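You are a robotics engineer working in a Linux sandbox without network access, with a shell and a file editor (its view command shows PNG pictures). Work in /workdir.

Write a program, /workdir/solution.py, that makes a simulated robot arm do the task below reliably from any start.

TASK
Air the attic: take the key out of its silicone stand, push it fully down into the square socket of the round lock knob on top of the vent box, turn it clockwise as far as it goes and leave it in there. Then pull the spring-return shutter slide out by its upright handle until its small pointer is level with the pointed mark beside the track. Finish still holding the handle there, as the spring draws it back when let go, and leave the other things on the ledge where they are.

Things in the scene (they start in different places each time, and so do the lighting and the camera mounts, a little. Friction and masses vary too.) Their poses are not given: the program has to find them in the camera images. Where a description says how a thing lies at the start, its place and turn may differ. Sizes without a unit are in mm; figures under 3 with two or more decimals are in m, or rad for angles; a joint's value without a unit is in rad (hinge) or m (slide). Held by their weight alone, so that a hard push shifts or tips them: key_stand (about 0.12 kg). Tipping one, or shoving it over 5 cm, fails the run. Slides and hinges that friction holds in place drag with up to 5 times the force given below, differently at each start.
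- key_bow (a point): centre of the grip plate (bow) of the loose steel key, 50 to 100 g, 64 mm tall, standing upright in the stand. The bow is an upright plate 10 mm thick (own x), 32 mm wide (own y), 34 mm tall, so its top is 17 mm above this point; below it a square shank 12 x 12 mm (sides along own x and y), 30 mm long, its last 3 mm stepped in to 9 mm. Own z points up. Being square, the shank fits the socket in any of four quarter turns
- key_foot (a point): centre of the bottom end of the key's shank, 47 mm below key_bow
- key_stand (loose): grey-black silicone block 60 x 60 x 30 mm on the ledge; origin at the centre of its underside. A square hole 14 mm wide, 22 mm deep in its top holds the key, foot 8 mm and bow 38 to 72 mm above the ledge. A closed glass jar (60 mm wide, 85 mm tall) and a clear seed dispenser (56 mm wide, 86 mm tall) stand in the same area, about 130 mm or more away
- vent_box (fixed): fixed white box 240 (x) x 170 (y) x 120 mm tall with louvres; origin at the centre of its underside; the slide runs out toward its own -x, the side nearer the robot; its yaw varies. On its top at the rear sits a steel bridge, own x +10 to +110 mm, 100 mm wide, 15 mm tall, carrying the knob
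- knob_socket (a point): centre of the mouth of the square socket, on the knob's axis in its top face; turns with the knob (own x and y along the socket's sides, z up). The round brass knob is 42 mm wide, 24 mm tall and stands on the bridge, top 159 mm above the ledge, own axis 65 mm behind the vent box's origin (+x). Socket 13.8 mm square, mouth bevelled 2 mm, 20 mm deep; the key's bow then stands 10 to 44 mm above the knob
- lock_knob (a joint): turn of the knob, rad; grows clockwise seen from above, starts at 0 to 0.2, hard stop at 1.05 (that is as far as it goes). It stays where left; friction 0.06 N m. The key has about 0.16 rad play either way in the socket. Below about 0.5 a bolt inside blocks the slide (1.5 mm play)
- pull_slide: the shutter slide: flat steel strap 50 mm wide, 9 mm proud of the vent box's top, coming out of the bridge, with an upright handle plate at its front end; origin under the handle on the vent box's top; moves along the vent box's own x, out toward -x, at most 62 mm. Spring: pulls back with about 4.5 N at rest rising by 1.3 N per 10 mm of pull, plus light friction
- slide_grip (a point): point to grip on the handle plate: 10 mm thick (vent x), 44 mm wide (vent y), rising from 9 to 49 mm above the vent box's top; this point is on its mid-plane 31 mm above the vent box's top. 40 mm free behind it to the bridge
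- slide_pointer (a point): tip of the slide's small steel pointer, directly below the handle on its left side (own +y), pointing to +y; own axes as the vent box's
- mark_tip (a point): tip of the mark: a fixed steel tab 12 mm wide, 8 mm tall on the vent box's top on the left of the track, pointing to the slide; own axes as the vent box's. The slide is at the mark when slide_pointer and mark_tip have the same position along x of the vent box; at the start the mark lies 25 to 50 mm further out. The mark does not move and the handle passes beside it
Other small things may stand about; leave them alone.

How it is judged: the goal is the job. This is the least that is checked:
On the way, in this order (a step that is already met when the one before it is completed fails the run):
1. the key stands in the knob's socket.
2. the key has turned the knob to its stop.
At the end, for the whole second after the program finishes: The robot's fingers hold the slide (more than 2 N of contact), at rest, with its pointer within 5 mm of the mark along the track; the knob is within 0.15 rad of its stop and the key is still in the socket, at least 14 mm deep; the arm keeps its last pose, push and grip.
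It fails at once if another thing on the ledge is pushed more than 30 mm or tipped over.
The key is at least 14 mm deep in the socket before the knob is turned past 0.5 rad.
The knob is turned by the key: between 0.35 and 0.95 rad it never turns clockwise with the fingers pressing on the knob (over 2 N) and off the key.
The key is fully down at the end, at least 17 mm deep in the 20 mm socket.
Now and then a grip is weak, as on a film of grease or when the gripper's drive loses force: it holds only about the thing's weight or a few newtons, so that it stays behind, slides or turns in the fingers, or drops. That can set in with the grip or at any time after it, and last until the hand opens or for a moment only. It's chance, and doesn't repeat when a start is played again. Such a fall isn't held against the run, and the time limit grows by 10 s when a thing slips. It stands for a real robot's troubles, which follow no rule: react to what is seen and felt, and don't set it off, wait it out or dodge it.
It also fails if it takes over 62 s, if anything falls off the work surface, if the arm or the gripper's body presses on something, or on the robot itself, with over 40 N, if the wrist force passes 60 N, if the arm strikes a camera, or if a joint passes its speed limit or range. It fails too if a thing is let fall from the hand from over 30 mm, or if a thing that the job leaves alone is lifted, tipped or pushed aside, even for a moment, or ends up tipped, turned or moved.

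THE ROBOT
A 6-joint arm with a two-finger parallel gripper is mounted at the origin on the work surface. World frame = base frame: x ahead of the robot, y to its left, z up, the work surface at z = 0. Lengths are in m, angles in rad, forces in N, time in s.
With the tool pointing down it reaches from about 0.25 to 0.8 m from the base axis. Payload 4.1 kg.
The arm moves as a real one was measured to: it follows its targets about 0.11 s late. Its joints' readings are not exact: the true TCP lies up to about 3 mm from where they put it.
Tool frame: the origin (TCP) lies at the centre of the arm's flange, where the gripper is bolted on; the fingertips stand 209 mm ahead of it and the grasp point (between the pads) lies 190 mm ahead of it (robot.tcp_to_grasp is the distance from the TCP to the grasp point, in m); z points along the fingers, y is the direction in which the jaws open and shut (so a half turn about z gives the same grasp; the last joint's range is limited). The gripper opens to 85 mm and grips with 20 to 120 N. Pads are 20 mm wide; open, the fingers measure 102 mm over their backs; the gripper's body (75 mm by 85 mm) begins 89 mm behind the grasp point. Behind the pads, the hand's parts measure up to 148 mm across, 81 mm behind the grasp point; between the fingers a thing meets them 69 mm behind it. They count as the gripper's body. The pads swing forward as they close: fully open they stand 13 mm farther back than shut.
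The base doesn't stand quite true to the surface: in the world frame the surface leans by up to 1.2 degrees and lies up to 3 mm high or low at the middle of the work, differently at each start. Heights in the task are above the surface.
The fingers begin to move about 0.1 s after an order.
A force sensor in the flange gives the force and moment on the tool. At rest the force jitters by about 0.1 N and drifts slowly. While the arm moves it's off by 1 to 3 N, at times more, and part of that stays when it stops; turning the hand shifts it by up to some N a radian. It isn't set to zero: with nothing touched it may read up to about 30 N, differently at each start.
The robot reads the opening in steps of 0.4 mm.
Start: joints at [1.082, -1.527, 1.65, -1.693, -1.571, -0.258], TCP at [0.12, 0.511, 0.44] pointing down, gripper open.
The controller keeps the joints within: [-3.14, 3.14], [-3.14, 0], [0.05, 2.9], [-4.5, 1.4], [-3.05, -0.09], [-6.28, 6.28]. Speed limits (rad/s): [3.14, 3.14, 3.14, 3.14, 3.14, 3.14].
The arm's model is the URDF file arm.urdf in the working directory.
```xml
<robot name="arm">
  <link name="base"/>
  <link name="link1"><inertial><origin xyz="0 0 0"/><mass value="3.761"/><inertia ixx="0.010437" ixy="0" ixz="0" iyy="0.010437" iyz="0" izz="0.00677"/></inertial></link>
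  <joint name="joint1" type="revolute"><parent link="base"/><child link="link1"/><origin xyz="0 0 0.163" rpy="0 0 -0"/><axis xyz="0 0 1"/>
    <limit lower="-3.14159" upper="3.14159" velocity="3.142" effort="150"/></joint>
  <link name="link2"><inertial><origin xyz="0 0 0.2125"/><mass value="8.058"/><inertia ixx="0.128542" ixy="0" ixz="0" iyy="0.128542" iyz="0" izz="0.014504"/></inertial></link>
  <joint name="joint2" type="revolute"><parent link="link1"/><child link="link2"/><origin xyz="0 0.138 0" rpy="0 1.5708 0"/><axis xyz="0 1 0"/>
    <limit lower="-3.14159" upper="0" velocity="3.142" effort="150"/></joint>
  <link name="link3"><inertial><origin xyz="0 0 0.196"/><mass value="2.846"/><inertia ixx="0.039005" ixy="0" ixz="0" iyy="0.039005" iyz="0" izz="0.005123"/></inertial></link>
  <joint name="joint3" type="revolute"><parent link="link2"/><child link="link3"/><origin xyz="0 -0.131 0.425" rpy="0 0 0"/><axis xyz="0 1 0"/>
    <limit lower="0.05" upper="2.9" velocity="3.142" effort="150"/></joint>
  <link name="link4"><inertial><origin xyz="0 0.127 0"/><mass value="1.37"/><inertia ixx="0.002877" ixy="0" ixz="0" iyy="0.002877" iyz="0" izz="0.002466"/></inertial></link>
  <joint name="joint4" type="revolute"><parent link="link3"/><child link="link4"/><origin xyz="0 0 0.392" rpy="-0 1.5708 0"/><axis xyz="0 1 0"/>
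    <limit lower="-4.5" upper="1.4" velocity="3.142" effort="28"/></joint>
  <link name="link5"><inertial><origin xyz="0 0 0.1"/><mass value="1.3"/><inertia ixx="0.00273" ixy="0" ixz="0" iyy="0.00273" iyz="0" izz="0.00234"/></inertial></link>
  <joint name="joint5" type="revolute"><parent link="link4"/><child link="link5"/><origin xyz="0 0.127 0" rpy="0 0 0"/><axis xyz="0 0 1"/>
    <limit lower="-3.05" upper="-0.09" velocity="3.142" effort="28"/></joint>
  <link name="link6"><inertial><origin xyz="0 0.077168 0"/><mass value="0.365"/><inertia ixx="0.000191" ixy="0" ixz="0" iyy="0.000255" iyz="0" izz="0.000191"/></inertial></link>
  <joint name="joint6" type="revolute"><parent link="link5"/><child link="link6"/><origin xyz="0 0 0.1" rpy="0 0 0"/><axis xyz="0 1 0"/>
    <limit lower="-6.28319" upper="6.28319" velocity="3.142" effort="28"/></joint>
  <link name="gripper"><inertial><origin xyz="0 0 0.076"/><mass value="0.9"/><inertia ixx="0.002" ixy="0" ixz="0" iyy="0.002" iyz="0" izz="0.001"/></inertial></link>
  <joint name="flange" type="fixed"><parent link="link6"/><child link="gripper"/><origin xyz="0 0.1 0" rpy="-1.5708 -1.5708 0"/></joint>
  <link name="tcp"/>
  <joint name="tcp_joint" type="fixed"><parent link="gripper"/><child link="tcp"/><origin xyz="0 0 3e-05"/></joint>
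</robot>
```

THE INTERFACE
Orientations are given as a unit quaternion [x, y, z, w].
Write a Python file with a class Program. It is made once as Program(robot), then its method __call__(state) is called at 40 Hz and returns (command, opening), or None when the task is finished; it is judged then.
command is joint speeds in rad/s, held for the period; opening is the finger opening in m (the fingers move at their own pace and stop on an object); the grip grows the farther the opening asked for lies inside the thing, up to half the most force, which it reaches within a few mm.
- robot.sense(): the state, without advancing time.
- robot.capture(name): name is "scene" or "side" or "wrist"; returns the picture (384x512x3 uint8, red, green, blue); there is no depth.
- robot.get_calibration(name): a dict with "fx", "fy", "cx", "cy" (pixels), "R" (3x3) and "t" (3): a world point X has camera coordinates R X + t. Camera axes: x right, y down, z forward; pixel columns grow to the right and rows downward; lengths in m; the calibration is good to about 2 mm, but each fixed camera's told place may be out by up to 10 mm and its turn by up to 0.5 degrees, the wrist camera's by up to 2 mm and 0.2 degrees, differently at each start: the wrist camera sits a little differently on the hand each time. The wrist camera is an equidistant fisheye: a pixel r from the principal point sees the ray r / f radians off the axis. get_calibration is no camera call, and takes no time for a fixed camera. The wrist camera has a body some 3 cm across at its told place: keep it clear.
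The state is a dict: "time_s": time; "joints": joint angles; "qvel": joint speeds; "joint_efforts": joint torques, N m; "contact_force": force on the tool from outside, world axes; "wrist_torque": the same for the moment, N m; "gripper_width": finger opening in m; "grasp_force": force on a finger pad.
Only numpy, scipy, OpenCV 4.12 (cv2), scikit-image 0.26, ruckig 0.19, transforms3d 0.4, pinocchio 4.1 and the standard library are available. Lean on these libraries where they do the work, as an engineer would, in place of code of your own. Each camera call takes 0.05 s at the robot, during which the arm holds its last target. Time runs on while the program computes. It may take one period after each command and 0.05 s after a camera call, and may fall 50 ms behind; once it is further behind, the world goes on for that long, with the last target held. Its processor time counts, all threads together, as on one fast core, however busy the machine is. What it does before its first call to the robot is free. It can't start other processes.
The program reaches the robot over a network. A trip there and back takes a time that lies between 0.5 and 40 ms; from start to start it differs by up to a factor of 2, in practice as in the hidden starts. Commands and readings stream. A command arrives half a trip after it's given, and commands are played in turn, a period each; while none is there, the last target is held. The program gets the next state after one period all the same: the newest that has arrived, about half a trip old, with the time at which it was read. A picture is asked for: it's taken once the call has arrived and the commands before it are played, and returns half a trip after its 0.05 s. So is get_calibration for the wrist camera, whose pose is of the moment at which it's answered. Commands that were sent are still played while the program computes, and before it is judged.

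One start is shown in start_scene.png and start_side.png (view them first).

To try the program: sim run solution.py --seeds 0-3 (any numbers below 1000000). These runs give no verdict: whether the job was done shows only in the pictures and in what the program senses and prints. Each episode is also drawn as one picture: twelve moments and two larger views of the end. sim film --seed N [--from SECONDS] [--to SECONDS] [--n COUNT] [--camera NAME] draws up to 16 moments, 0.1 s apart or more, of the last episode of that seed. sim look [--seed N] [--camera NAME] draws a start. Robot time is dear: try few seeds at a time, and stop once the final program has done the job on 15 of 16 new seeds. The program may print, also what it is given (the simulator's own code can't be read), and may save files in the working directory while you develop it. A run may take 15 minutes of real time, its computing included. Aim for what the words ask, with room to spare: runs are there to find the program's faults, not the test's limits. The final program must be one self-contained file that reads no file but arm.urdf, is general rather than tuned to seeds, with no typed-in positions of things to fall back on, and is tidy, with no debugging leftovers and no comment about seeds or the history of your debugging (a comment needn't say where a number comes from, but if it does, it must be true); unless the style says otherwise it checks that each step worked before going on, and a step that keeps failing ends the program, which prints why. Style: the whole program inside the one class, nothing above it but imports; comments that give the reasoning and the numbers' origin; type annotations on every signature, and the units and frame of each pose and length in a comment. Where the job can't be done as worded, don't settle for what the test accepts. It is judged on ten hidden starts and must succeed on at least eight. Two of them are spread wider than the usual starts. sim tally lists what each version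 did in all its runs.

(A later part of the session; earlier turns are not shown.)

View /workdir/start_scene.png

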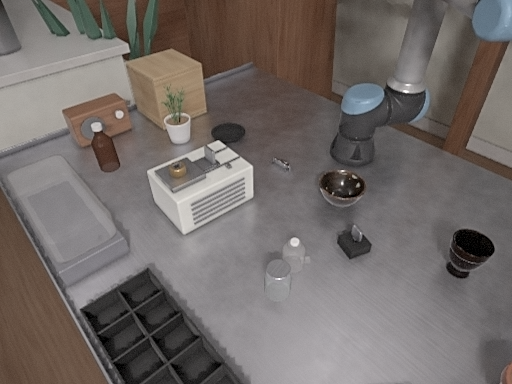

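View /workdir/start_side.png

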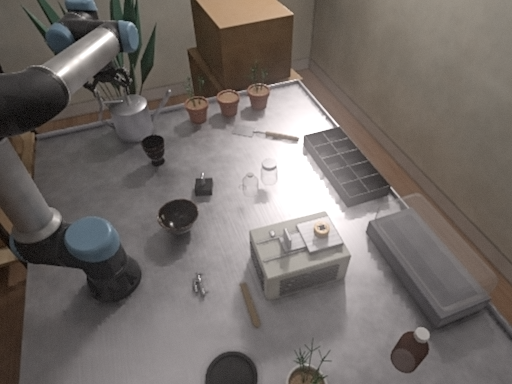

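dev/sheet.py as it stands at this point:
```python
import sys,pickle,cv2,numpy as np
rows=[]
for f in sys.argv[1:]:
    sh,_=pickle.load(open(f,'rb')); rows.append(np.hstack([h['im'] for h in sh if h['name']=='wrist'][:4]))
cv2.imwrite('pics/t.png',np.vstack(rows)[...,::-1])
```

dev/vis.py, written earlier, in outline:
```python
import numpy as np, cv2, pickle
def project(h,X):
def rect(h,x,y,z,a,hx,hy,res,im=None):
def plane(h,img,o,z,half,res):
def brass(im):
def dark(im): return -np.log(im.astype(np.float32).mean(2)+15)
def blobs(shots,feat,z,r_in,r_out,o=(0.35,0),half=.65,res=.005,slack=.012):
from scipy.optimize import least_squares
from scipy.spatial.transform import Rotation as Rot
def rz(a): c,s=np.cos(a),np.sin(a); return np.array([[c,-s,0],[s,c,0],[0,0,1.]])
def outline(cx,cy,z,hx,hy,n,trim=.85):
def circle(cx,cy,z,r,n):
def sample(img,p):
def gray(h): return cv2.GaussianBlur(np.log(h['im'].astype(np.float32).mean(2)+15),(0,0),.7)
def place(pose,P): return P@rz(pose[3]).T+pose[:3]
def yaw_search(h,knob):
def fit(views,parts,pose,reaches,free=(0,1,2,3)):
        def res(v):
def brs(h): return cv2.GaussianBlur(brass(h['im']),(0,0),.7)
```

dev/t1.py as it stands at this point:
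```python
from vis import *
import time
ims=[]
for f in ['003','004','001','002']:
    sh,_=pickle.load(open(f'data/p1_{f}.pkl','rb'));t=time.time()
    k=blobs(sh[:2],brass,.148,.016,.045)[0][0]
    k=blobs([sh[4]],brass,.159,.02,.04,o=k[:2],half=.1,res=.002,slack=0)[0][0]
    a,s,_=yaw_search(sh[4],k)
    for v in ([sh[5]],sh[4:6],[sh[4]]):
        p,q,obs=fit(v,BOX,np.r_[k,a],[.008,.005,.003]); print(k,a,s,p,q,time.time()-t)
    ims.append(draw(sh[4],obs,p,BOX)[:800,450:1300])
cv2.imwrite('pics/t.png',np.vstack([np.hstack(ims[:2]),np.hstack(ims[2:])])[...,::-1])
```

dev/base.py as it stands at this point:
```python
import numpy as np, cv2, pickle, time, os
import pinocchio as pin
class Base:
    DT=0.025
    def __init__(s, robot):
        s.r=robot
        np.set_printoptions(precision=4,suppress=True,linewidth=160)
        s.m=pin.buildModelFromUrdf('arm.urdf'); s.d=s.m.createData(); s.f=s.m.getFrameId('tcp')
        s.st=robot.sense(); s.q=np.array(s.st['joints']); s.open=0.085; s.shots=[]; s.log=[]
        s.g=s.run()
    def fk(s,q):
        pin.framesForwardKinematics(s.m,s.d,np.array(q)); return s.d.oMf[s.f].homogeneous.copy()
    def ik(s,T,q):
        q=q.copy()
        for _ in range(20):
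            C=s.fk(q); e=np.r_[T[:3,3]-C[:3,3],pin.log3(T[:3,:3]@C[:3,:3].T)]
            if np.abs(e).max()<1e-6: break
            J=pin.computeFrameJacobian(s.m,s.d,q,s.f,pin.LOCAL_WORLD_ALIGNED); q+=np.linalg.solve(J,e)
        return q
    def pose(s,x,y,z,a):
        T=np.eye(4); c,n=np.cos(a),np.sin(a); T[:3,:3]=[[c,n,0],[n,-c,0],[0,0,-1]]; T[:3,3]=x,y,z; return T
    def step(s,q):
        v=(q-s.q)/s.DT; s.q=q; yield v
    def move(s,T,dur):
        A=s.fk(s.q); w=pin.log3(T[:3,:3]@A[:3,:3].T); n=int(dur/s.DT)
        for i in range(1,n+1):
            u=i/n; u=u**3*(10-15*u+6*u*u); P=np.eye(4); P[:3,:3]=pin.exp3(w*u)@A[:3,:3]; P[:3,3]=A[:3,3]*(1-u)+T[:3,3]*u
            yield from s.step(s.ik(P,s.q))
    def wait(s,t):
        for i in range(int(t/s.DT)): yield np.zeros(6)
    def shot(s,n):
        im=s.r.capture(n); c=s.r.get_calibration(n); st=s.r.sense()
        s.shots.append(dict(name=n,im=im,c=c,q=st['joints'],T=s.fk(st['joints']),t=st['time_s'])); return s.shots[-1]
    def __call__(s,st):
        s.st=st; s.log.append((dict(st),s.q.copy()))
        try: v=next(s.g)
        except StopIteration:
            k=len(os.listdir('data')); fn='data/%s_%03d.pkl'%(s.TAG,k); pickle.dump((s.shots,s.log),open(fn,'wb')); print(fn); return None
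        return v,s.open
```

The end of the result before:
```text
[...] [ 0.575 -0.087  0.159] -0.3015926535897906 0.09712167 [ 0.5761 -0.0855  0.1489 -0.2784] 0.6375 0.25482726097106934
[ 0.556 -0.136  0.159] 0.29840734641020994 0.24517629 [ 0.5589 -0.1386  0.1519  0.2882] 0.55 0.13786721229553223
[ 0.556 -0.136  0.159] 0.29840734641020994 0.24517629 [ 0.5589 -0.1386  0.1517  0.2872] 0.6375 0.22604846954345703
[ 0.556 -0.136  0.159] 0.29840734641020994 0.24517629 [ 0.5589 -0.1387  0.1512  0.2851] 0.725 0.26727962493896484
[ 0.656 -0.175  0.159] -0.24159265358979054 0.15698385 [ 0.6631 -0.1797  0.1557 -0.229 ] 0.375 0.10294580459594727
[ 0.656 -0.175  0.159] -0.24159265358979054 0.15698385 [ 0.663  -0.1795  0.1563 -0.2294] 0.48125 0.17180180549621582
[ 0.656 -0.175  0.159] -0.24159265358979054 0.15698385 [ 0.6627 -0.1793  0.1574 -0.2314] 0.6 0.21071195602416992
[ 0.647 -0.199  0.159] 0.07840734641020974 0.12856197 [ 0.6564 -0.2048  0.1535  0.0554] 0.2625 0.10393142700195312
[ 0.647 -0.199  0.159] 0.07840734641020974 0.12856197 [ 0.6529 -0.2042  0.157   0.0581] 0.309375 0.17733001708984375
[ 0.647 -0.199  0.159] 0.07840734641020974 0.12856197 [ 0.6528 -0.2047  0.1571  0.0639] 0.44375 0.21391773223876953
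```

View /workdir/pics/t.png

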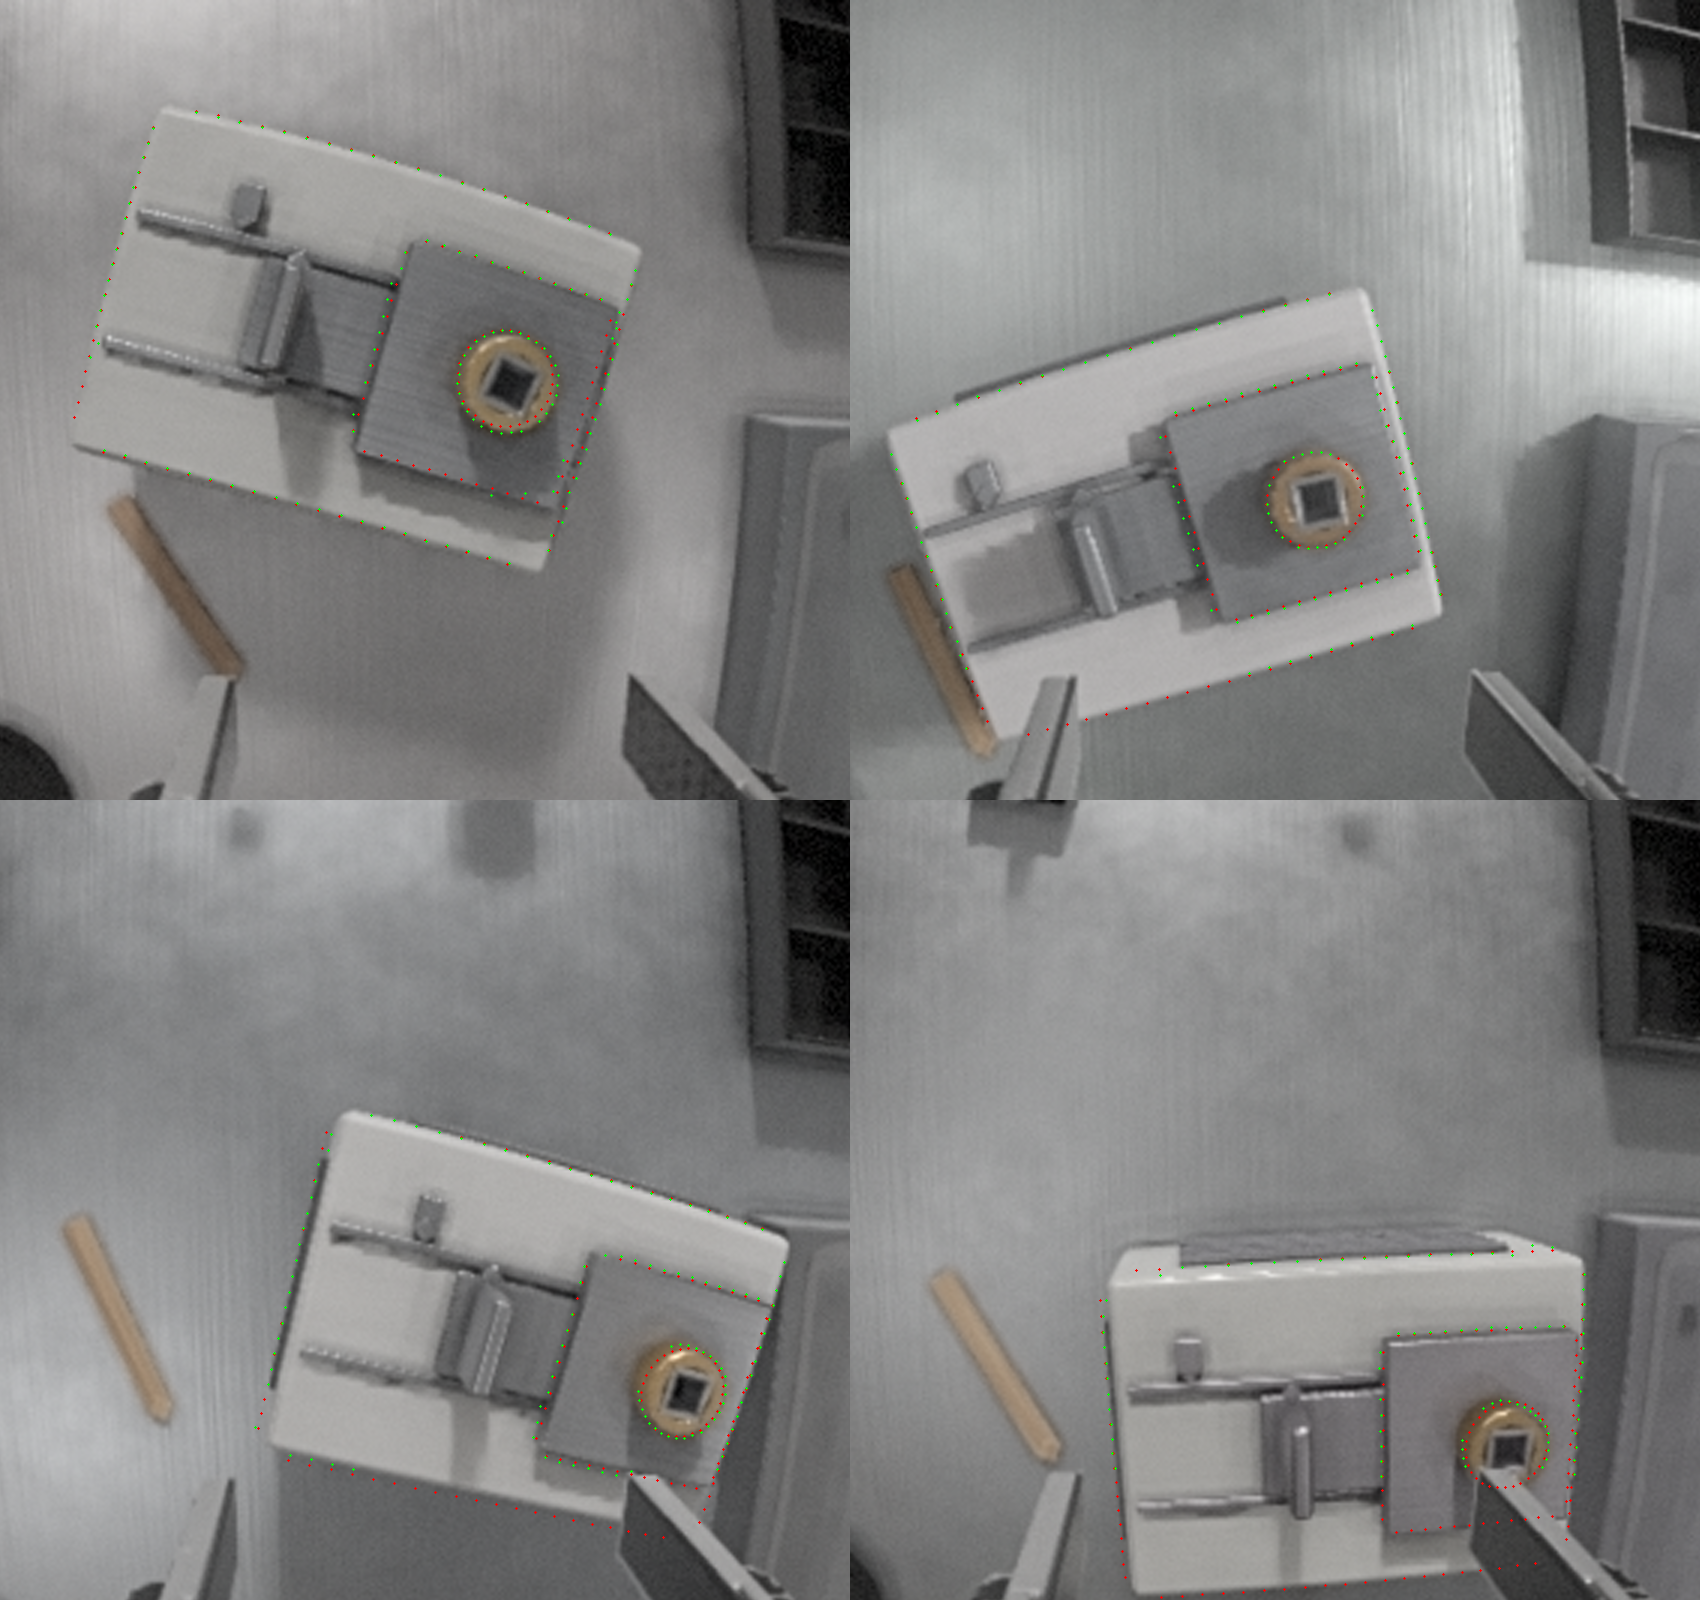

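```bash
cd /workdir; sed -i "s/k=len(os.listdir('data')); fn='data\/%s_%03d.pkl'%(s.TAG,k)/fn='data\/%s_%04d.pkl'%(s.TAG,int(abs(s.shots[0]['c']['t'][0])*1e7)%10000)/" dev/base.py
cat >> dev/vis.py <<'E'
STAND=[(gray,*outline(0,0,0,.03,.03,12),1,.15)]
def stand_yaw(h,p):
    g=gray(h);P,N=outline(0,0,0,.03,.03,8);A=np.arange(-np.pi/4,np.pi/4,.04)
    sc=[(sample(g,project(h,place(np.r_[p,a],P+N*.004))[None])-sample(g,project(h,place(np.r_[p,a],P-N*.004))[None])).mean() for a in A]
    return A[np.argmax(sc)]
E
cat dev/vis.py dev/base.py > dev/probe2.py; cat >> dev/probe2.py <<'E'
class Program(Base):
    TAG='p2'
    def look(s,p,z,a,dur):
        T=s.pose(p[0],p[1],z,a); T[:3,3]-=T[:3,:3]@[.0762,-.0238,0]
        yield from s.move(T,dur); yield from s.wait(.25)
        return s.shot('wrist')
    def run(s):
        sh=[s.shot('scene'),s.shot('side')]
        k=blobs(sh,brass,.148,.016,.045)[0][0]; st=blobs(sh,dark,.02,.026,.065)[0][0]
        h=yield from s.look(k-[.05,0,0],.52,1.57,1.8)
        k=blobs([h],brass,.159,.02,.04,o=k[:2],half=.06,res=.002,slack=0)[0][0]
        a,_,_=yaw_search(h,k); p,q,_=fit([h],BOX,np.r_[k,a],[.008,.005,.003]); print(p,q)
        a=p[3]+np.pi/2
        yield from s.look(place(p,np.array([-.125,.035,0])),.395,a,.9)
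        yield from s.look(p,.395,a,.8)
        yield from s.look(p,.395,a-1.57,1.2)
        h=yield from s.look(st,.43,1.57,1.5)
        st=blobs([h],dark,.03,.026,.055,o=st[:2],half=.08,res=.002,slack=0)[0][0]
        b,q,_=fit([h],STAND,np.r_[st,stand_yaw(h,st)],[.008,.004,.003]); print(b,q)
        g=gray(h); u=np.linspace(-.013,.013,9)
        v=[sample(g,project(h,place(b,np.c_[u*c,u*n,0*u+.042]))[None]).mean() for c,n in ((1,0),(0,1))]; print(v)
        a=b[3]+(np.pi/2 if v[1]>v[0] else 0)
        h=yield from s.look(b,.335,a,1.)
        b,q,_=fit([h],STAND,b,[.004,.003]); print(b,q)
        s.open=.04
        yield from s.move(s.pose(b[0],b[1],.31,a),.7);yield from s.wait(.2); s.shot('wrist')
        yield from s.move(s.pose(b[0],b[1],b[2]+.029+.19,a),.8); yield from s.wait(.2); s.shot('wrist')
        s.open=0; yield from s.wait(.8); s.shot('wrist'); print(s.st)
        yield from s.move(s.pose(b[0],b[1],.43,a),1.2); yield from s.wait(.2);s.shot('wrist');print(s.st)
        yield from s.move(s.pose(p[0],p[1],.43,p[3]+1.47),1.5); yield from s.wait(.2);s.shot('wrist');s.shot('scene');s.shot('side');print(s.st)
E
sim run dev/probe2.py --seeds 4-6
```

```text
seed 4: ran (16.85 s, 0.17 s of it while the program computed)
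  peaks (forces smoothed over 0.04 s; joint_speed as a share of its limit): {'wrist_N': 2.32, 'joint_speed': 0.99}
  printed:
    [ 0.6274 -0.173   0.1685  1.5386] 0.4
    [ 0.5425  0.4617  0.0241 -0.1   ] 1.0
    [np.float32(4.3401117), np.float32(4.9958467)]
    [ 0.5431  0.4618  0.0243 -0.1032] 0.9791666666666666
    {'time_s': 12.1583, 'joints': array([ 0.5155, -0.9556,  1.3945, -2.0102, -1.5709, -0.9552]), 'qvel': array([ 0.    ,  0.0005,  0.0006,  0.0001,  0.0001, -0.0001]), 'joint_efforts': array([ -0.0192, -45.6305, -20.4901,  -2.3459,   0.1318,  -0.0079]), 'contact_force': array([-14.3482,  -1.6969,  -2.1816]), 'wrist_torque': array([-0.1277,  0.3757, -0.1573]), 'grasp_force': 61.341907158493996, 'gripper_width': 0.006948}
    {'time_s': 13.6, 'joints': array([ 0.5155, -1.0589,  1.0681, -1.5799, -1.5708, -0.9552]), 'qvel': array([-0.0001,  0.0008, -0.0028,  0.0046,  0.0009,  0.0001]), 'joint_efforts': array([ -0.3395, -45.2944, -23.4395,  -2.6135,  -0.0146,   0.0243]), 'contact_force': array([-14.9913,  -1.3818,  -5.9298]), 'wrist_torque': array([ 0.0058,  0.4872, -0.1372]), 'grasp_force': 61.06636371463537, 'gripper_width': 0.006948}
    {'time_s': 15.3667, 'joints': array([-0.4764, -1.2195,  1.3016, -1.6526, -1.5708, -3.467 ]), 'qvel': array([-0.0014,  0.0005, -0.002 ,  0.0001,  0.0014, -0.0093]), 'joint_efforts': array([  0.3469, -38.835 , -23.4086,  -2.6349,   0.0329,   0.0368]), 'contact_force': array([-9.3421, -1.7866, -5.3148]), 'wrist_torque': array([-0.0598,  0.3429,  0.0108]), 'grasp_force': 61.06910303235054, 'gripper_width': 0.006948}
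    data/p2_9208.pkl
seed 5: ran (16.83 s, 0.17 s of it while the program computed)
  peaks (forces smoothed over 0.04 s; joint_speed as a share of its limit): {'wrist_N': 3.55, 'joint_speed': 0.81}
  printed:
    [ 0.628   0.0196  0.1477 -0.1241] 0.69375
    [ 0.534   0.3217  0.0268 -0.0109] 1.0
    [np.float32(4.013464), np.float32(4.785922)]
    [ 0.5345  0.3216  0.0275 -0.0125] 1.0
    {'time_s': 12.15, 'joints': array([ 0.3252, -1.148 ,  1.6951, -2.1181, -1.5708, -1.2347]), 'qvel': array([-0.0002, -0.0001, -0.0002,  0.001 , -0.0003,  0.0003]), 'joint_efforts': array([ -0.7195, -37.0934, -19.4717,  -2.6734,  -0.0188,  -0.0087]), 'contact_force': array([  1.2939, -16.095 ,   0.3383]), 'wrist_torque': array([-1.0526,  0.1743,  0.5778]), 'grasp_force': 61.33135994417671, 'gripper_width': 0.006948}
    {'time_s': 13.5917, 'joints': array([ 0.3252, -1.2862,  1.3909, -1.6754, -1.5708, -1.2347]), 'qvel': array([ 0.0001, -0.0001, -0.0009,  0.0056, -0.0007,  0.0004]), 'joint_efforts': array([ -0.4964, -36.3229, -23.2889,  -2.6041,  -0.0398,   0.0086]), 'contact_force': array([  2.2042, -15.5634,  -4.5927]), 'wrist_torque': array([-0.8716, -0.2914,  0.576 ]), 'grasp_force': 60.92465252194984, 'gripper_width': 0.006948}
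    {'time_s': 15.3583, 'joints': array([-0.1836, -1.2749,  1.3761, -1.6717, -1.5708, -1.5295]), 'qvel': array([-0.0007,  0.0001, -0.0006, -0.0006, -0.0011, -0.0014]), 'joint_efforts': array([ -0.5731, -36.5438, -23.4246,  -2.6068,  -0.0319,  -0.0191]), 'contact_force': array([  2.606 , -14.8427,  -4.0353]), 'wrist_torque': array([-0.8266, -0.2755,  0.5923]), 'grasp_force': 60.92122493827674, 'gripper_width': 0.006948}
    data/p2_4117.pkl
seed 6: stopped at 14.94 s: the force at the wrist passed 60 N (14.94 s, 0.16 s of it while the program computed)
  peaks (forces smoothed over 0.04 s; joint_speed as a share of its limit): {'wrist_N': 72.66, 'joint_speed': 0.99}
  printed:
    [ 0.5784 -0.0705  0.1587  3.0809] 0.39375
    [0.1956 0.4632 0.054  0.2032] 0.3541666666666667
    [np.float32(2.8871212), np.float32(2.847885)]
    [0.1936 0.4601 0.0707 0.0246] 0.2708333333333333
    {'time_s': 12.15, 'joints': array([ 0.9008, -1.4737,  1.9965, -2.0962, -1.5711,  1.5243]), 'qvel': array([-0.0006,  0.0007, -0.001 , -0.0007,  0.0006, -0.0002]), 'joint_efforts': array([ -0.0512, -20.3427, -16.4444,  -1.1467,   0.295 ,  -0.0291]), 'contact_force': array([-4.2735,  9.7522,  9.8289]), 'wrist_torque': array([ 0.5806, -0.4307, -0.4339]), 'grasp_force': 64.69290029999684, 'gripper_width': 0.002702}
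    {'time_s': 13.5917, 'joints': array([ 0.9009, -1.5867,  1.7355, -1.7191, -1.5708,  1.5243]), 'qvel': array([ 0.0003,  0.0013, -0.0006,  0.004 ,  0.0007,  0.0002]), 'joint_efforts': array([ -0.4069, -23.0465, -24.057 ,  -2.8639,  -0.0396,   0.023 ]), 'contact_force': array([-5.4851,  9.6739, -0.7903]), 'wrist_torque': array([ 0.196 ,  0.29  , -0.3808]), 'grasp_force': 59.60383599564584, 'gripper_width': 0.002316}
seed 4 drawn, picture: /workdir/pics/film_8_4.png
seed 5 drawn, picture: /workdir/pics/film_8_5.png
seed 6 drawn, picture: /workdir/pics/film_8_6.png
3 run
```

```bash
cd /workdir; cat > dev/sheet.py <<'E'
import sys,pickle,cv2,numpy as np
ims=[]
for f in sys.argv[1:]:
    sh,_=pickle.load(open(f,'rb')); ims+=[h['im'] for h in sh if h['name']=='wrist']
while len(ims)%4: ims.append(ims[0]*0)
cv2.imwrite('pics/t.png',np.vstack([np.hstack(ims[i:i+4]) for i in range(0,len(ims),4)])[...,::-1])
E
python3 dev/sheet.py data/p2_9208.pkl; cp pics/t.png pics/t2.png; python3 dev/sheet.py data/p2_4117.pkl
```

View /workdir/pics/t2.png

View /workdir/pics/t.png

View /workdir/pics/film_8_6.png

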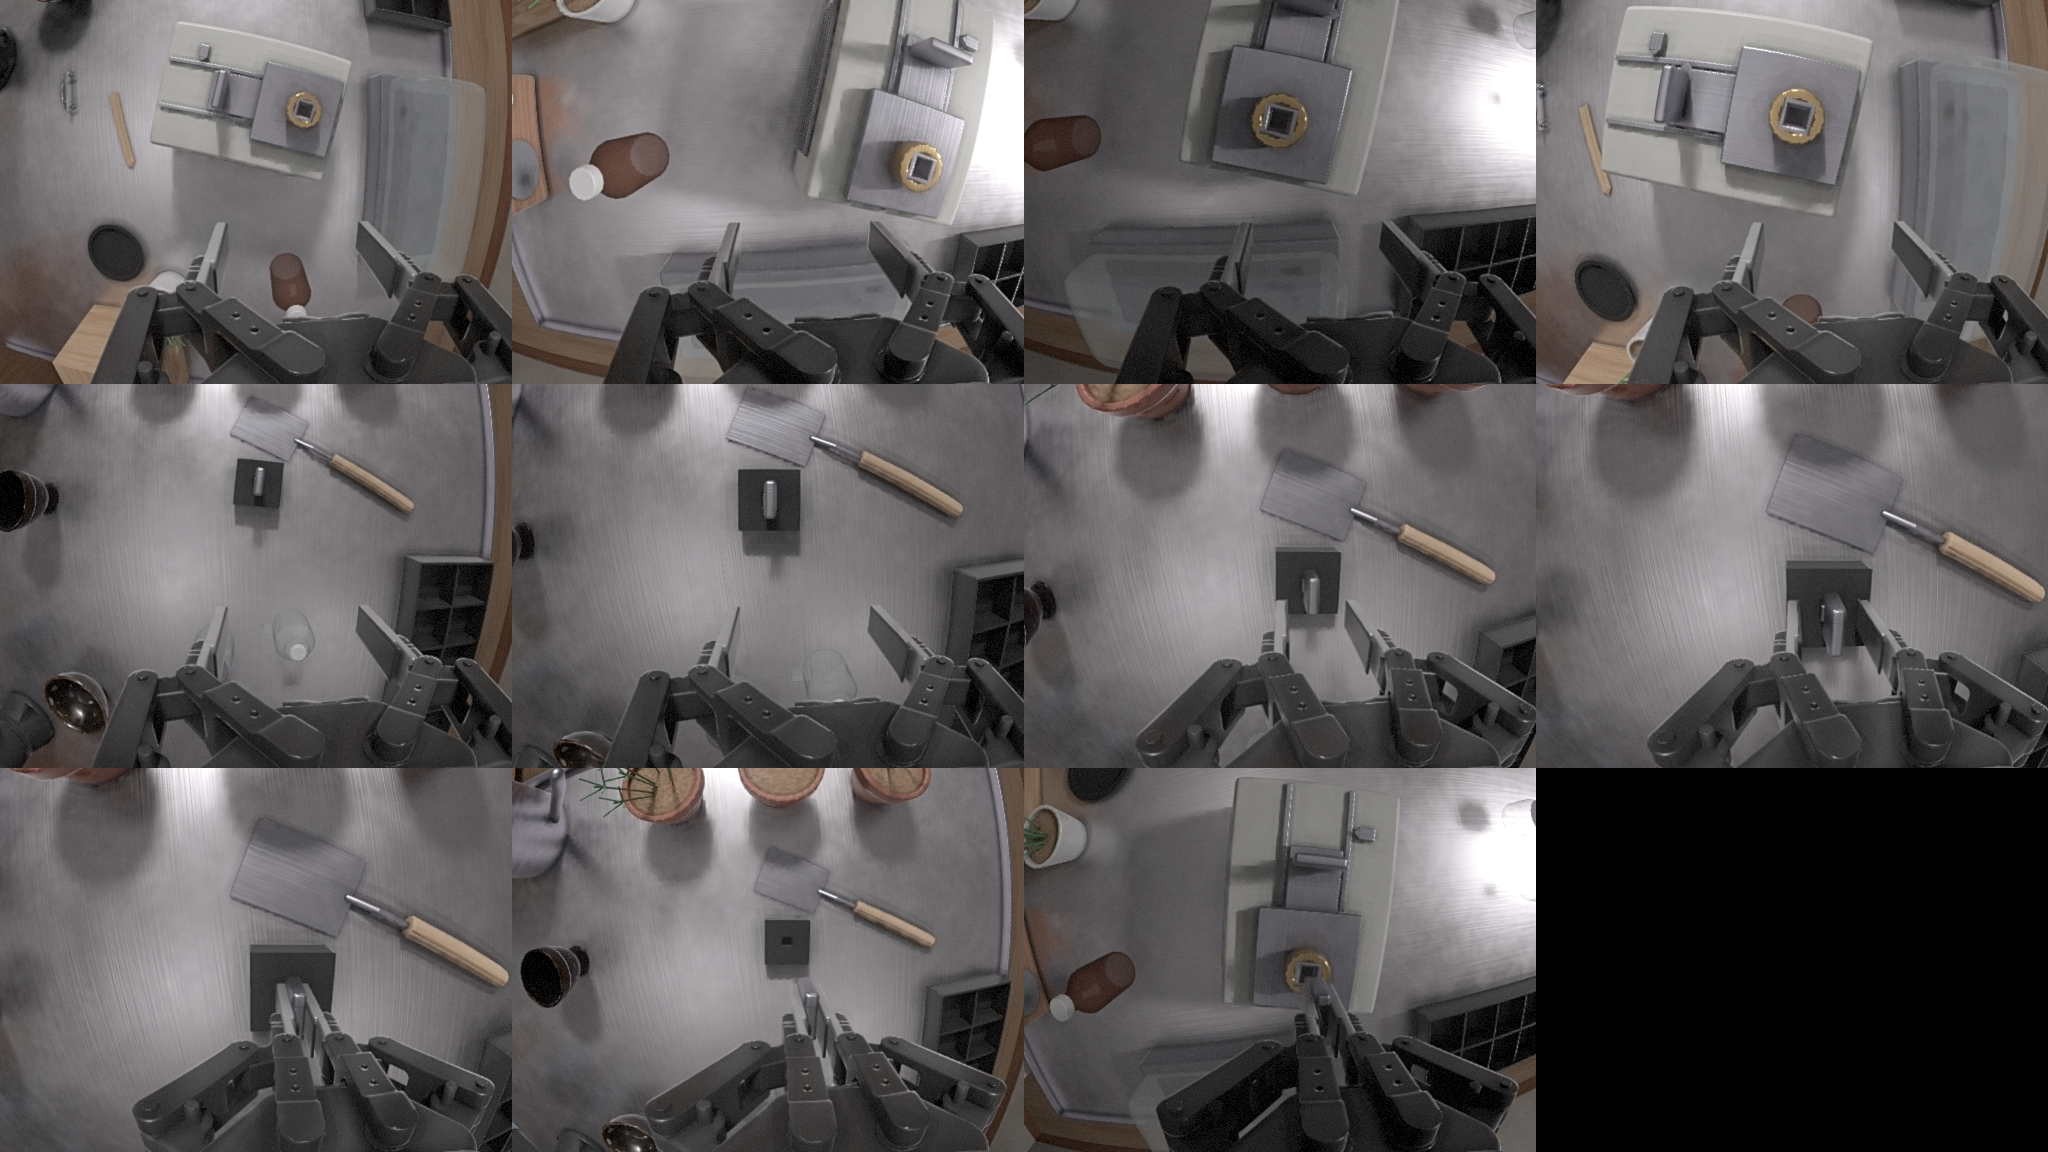

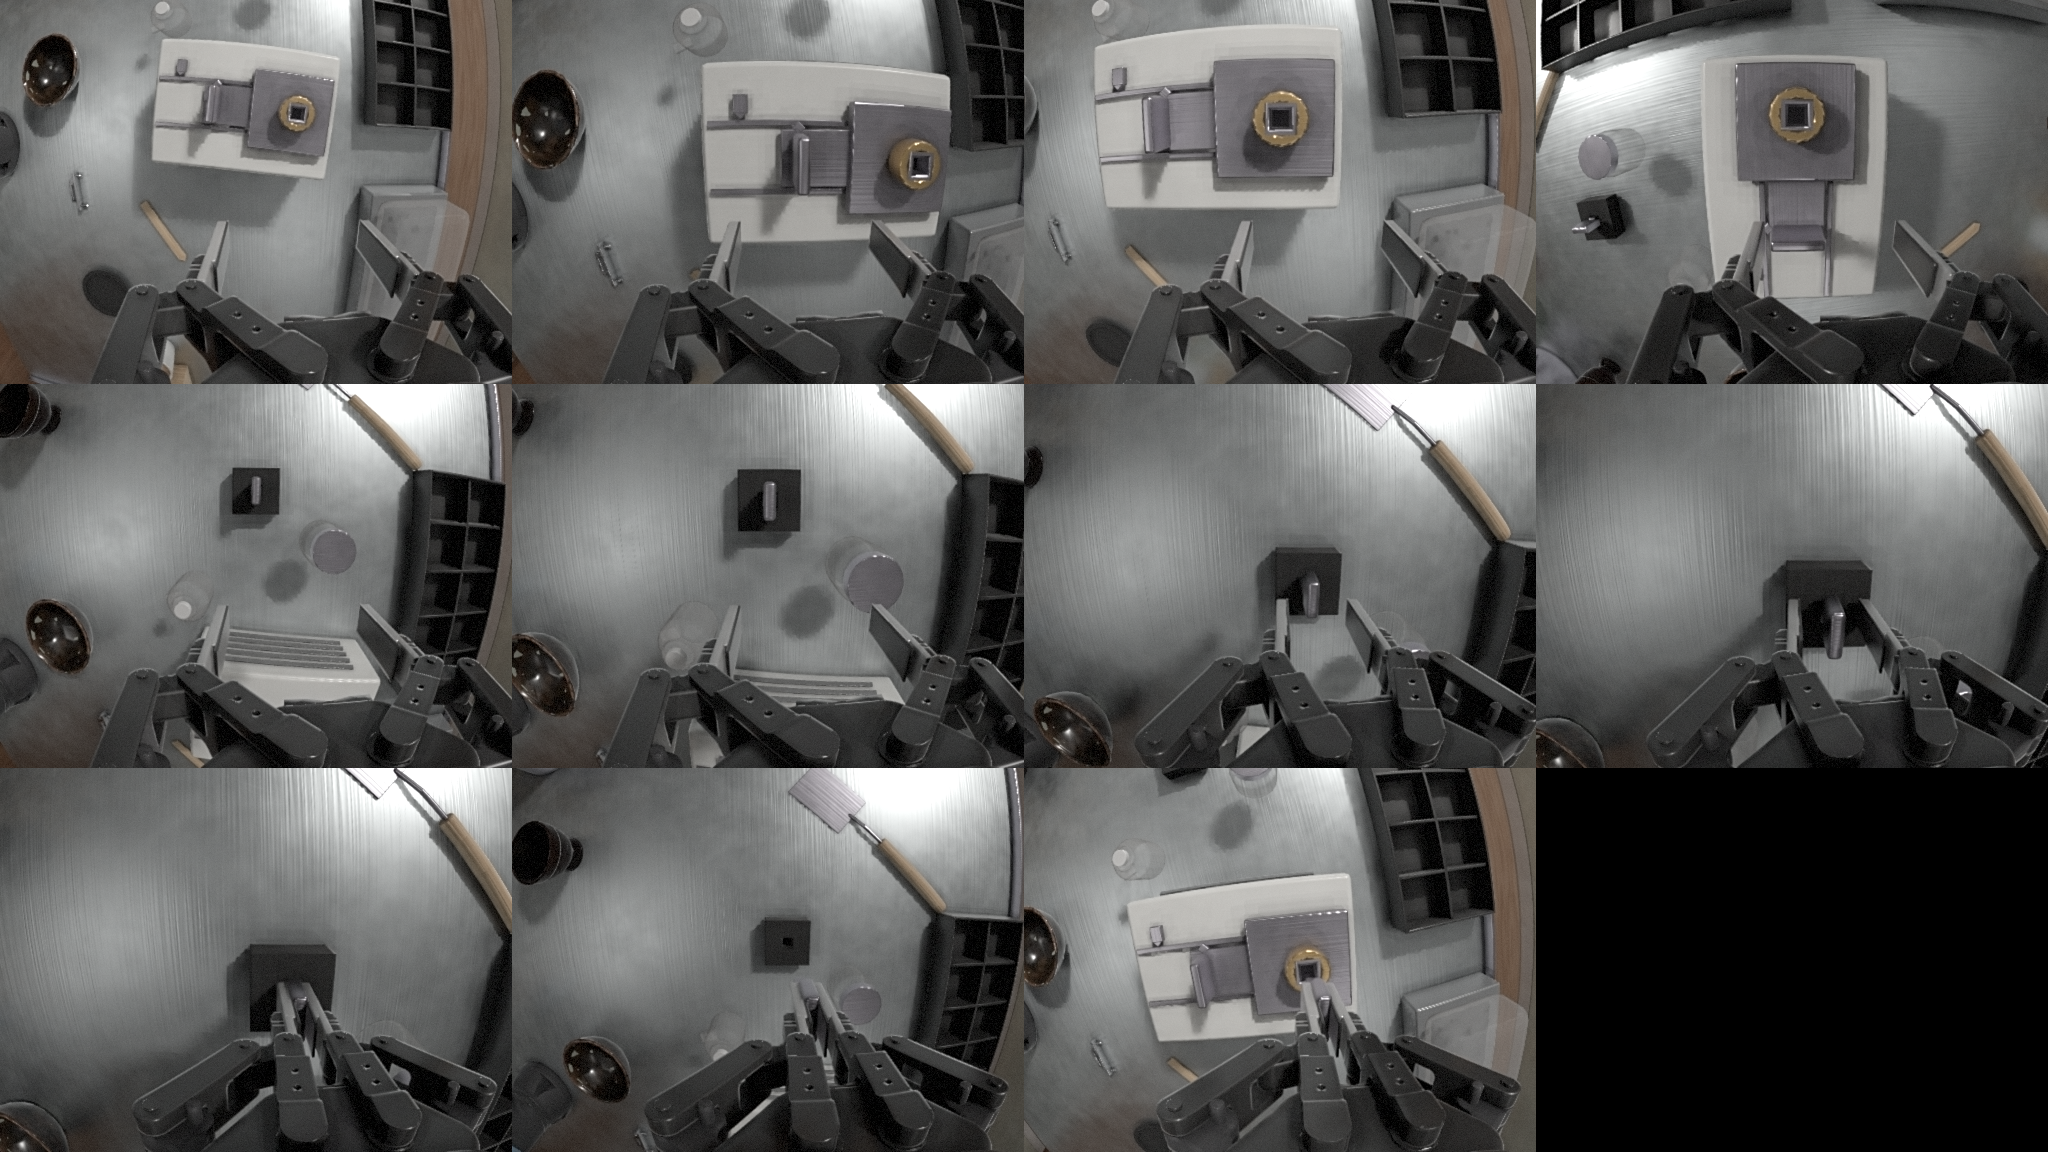

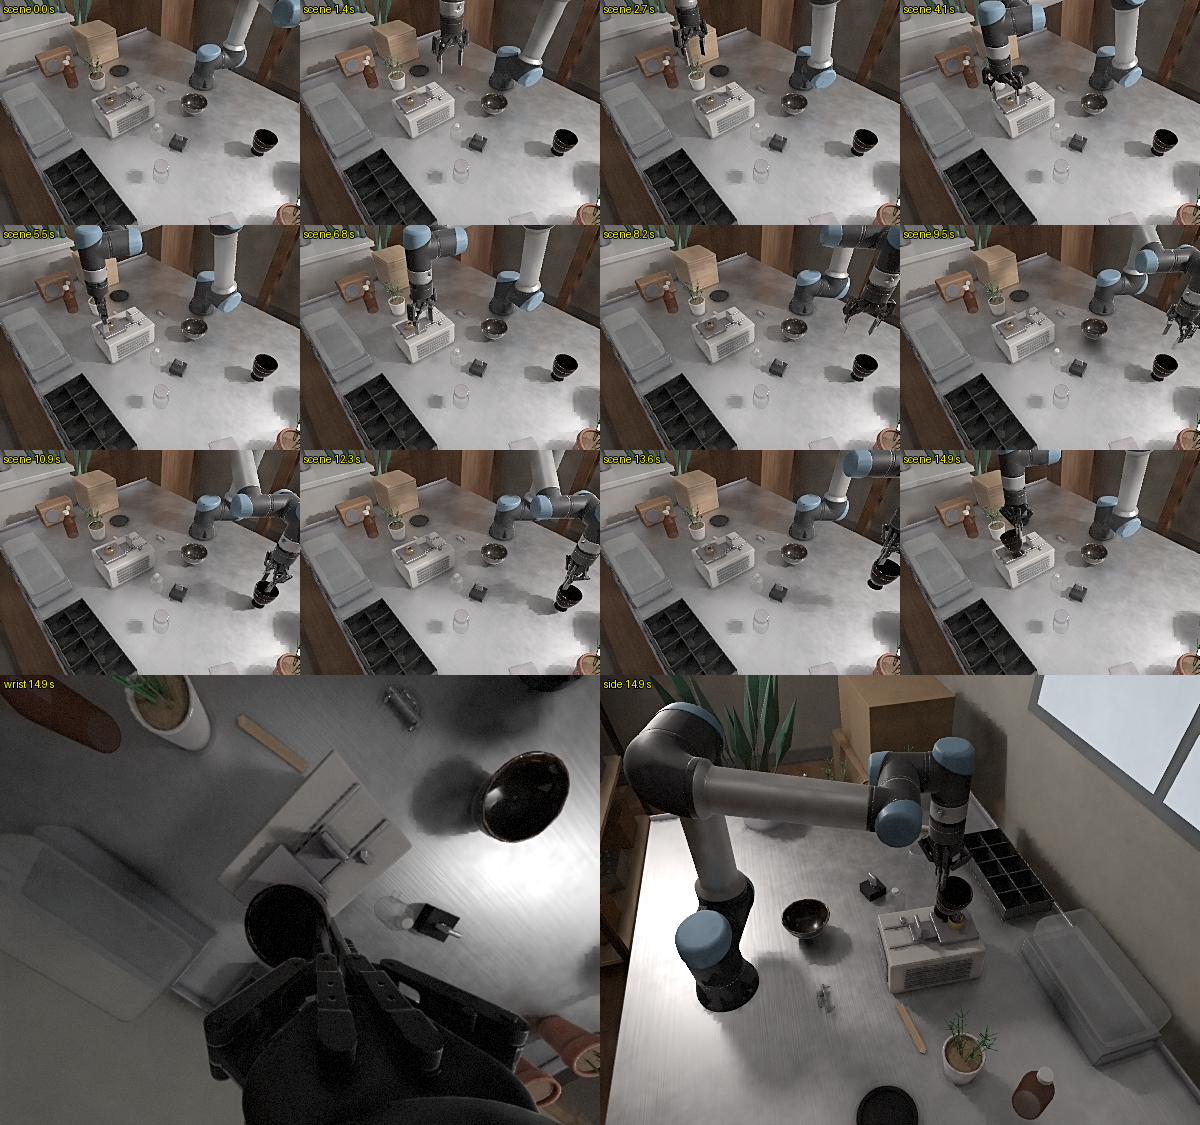

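```bash
cd /workdir; cat > dev/t1.py <<'E'
from vis import *
A=[h for h in pickle.load(open('data/p2_9208.pkl','rb'))[0] if h['name']=='wrist']
B=[h for h in pickle.load(open('data/p2_4117.pkl','rb'))[0] if h['name']=='wrist']
def z(h,u,v,r=40,k=6): return cv2.resize(h['im'][v-r:v+r,u-r:u+r],None,fx=k,fy=k,interpolation=cv2.INTER_CUBIC)
r1=np.hstack([z(A[2],256,118),z(A[3],258,118),z(B[2],256,118),z(B[3],258,118)])
r2=np.hstack([z(A[5],256,116),z(B[5],256,116),z(A[9],298,240),z(B[9],298,240)])
r3=np.hstack([z(B[1],258,140,80,3),z(A[10],290,225,60,4),z(B[10],290,225,60,4),z(B[7],298,230,60,4)])
cv2.imwrite('pics/t.png',np.vstack([r1,r2,r3])[...,::-1])
p,q,_=fit(B[:3],BOX,[ 0.628 ,  0.0196 , 0.1477 ,-0.1241],[.004,.003]);print(p,q)
o=place(p,np.array([-.125,0,0]))
im=rect(B[1],o[0],o[1],p[2]-.031,p[3],.08,.07,.0002)
for i in range(0,800,50): cv2.line(im,(i,0),(i,8),(255,0,0)); cv2.line(im,(0,i),(8,i),(255,0,0))
cv2.imwrite('pics/t2.png',im[...,::-1])
E
python3 dev/t1.py
```

View /workdir/pics/t.png

View /workdir/pics/t2.png

```text
[ 0.6284  0.0188  0.1492 -0.1271] 0.5416666666666666
```

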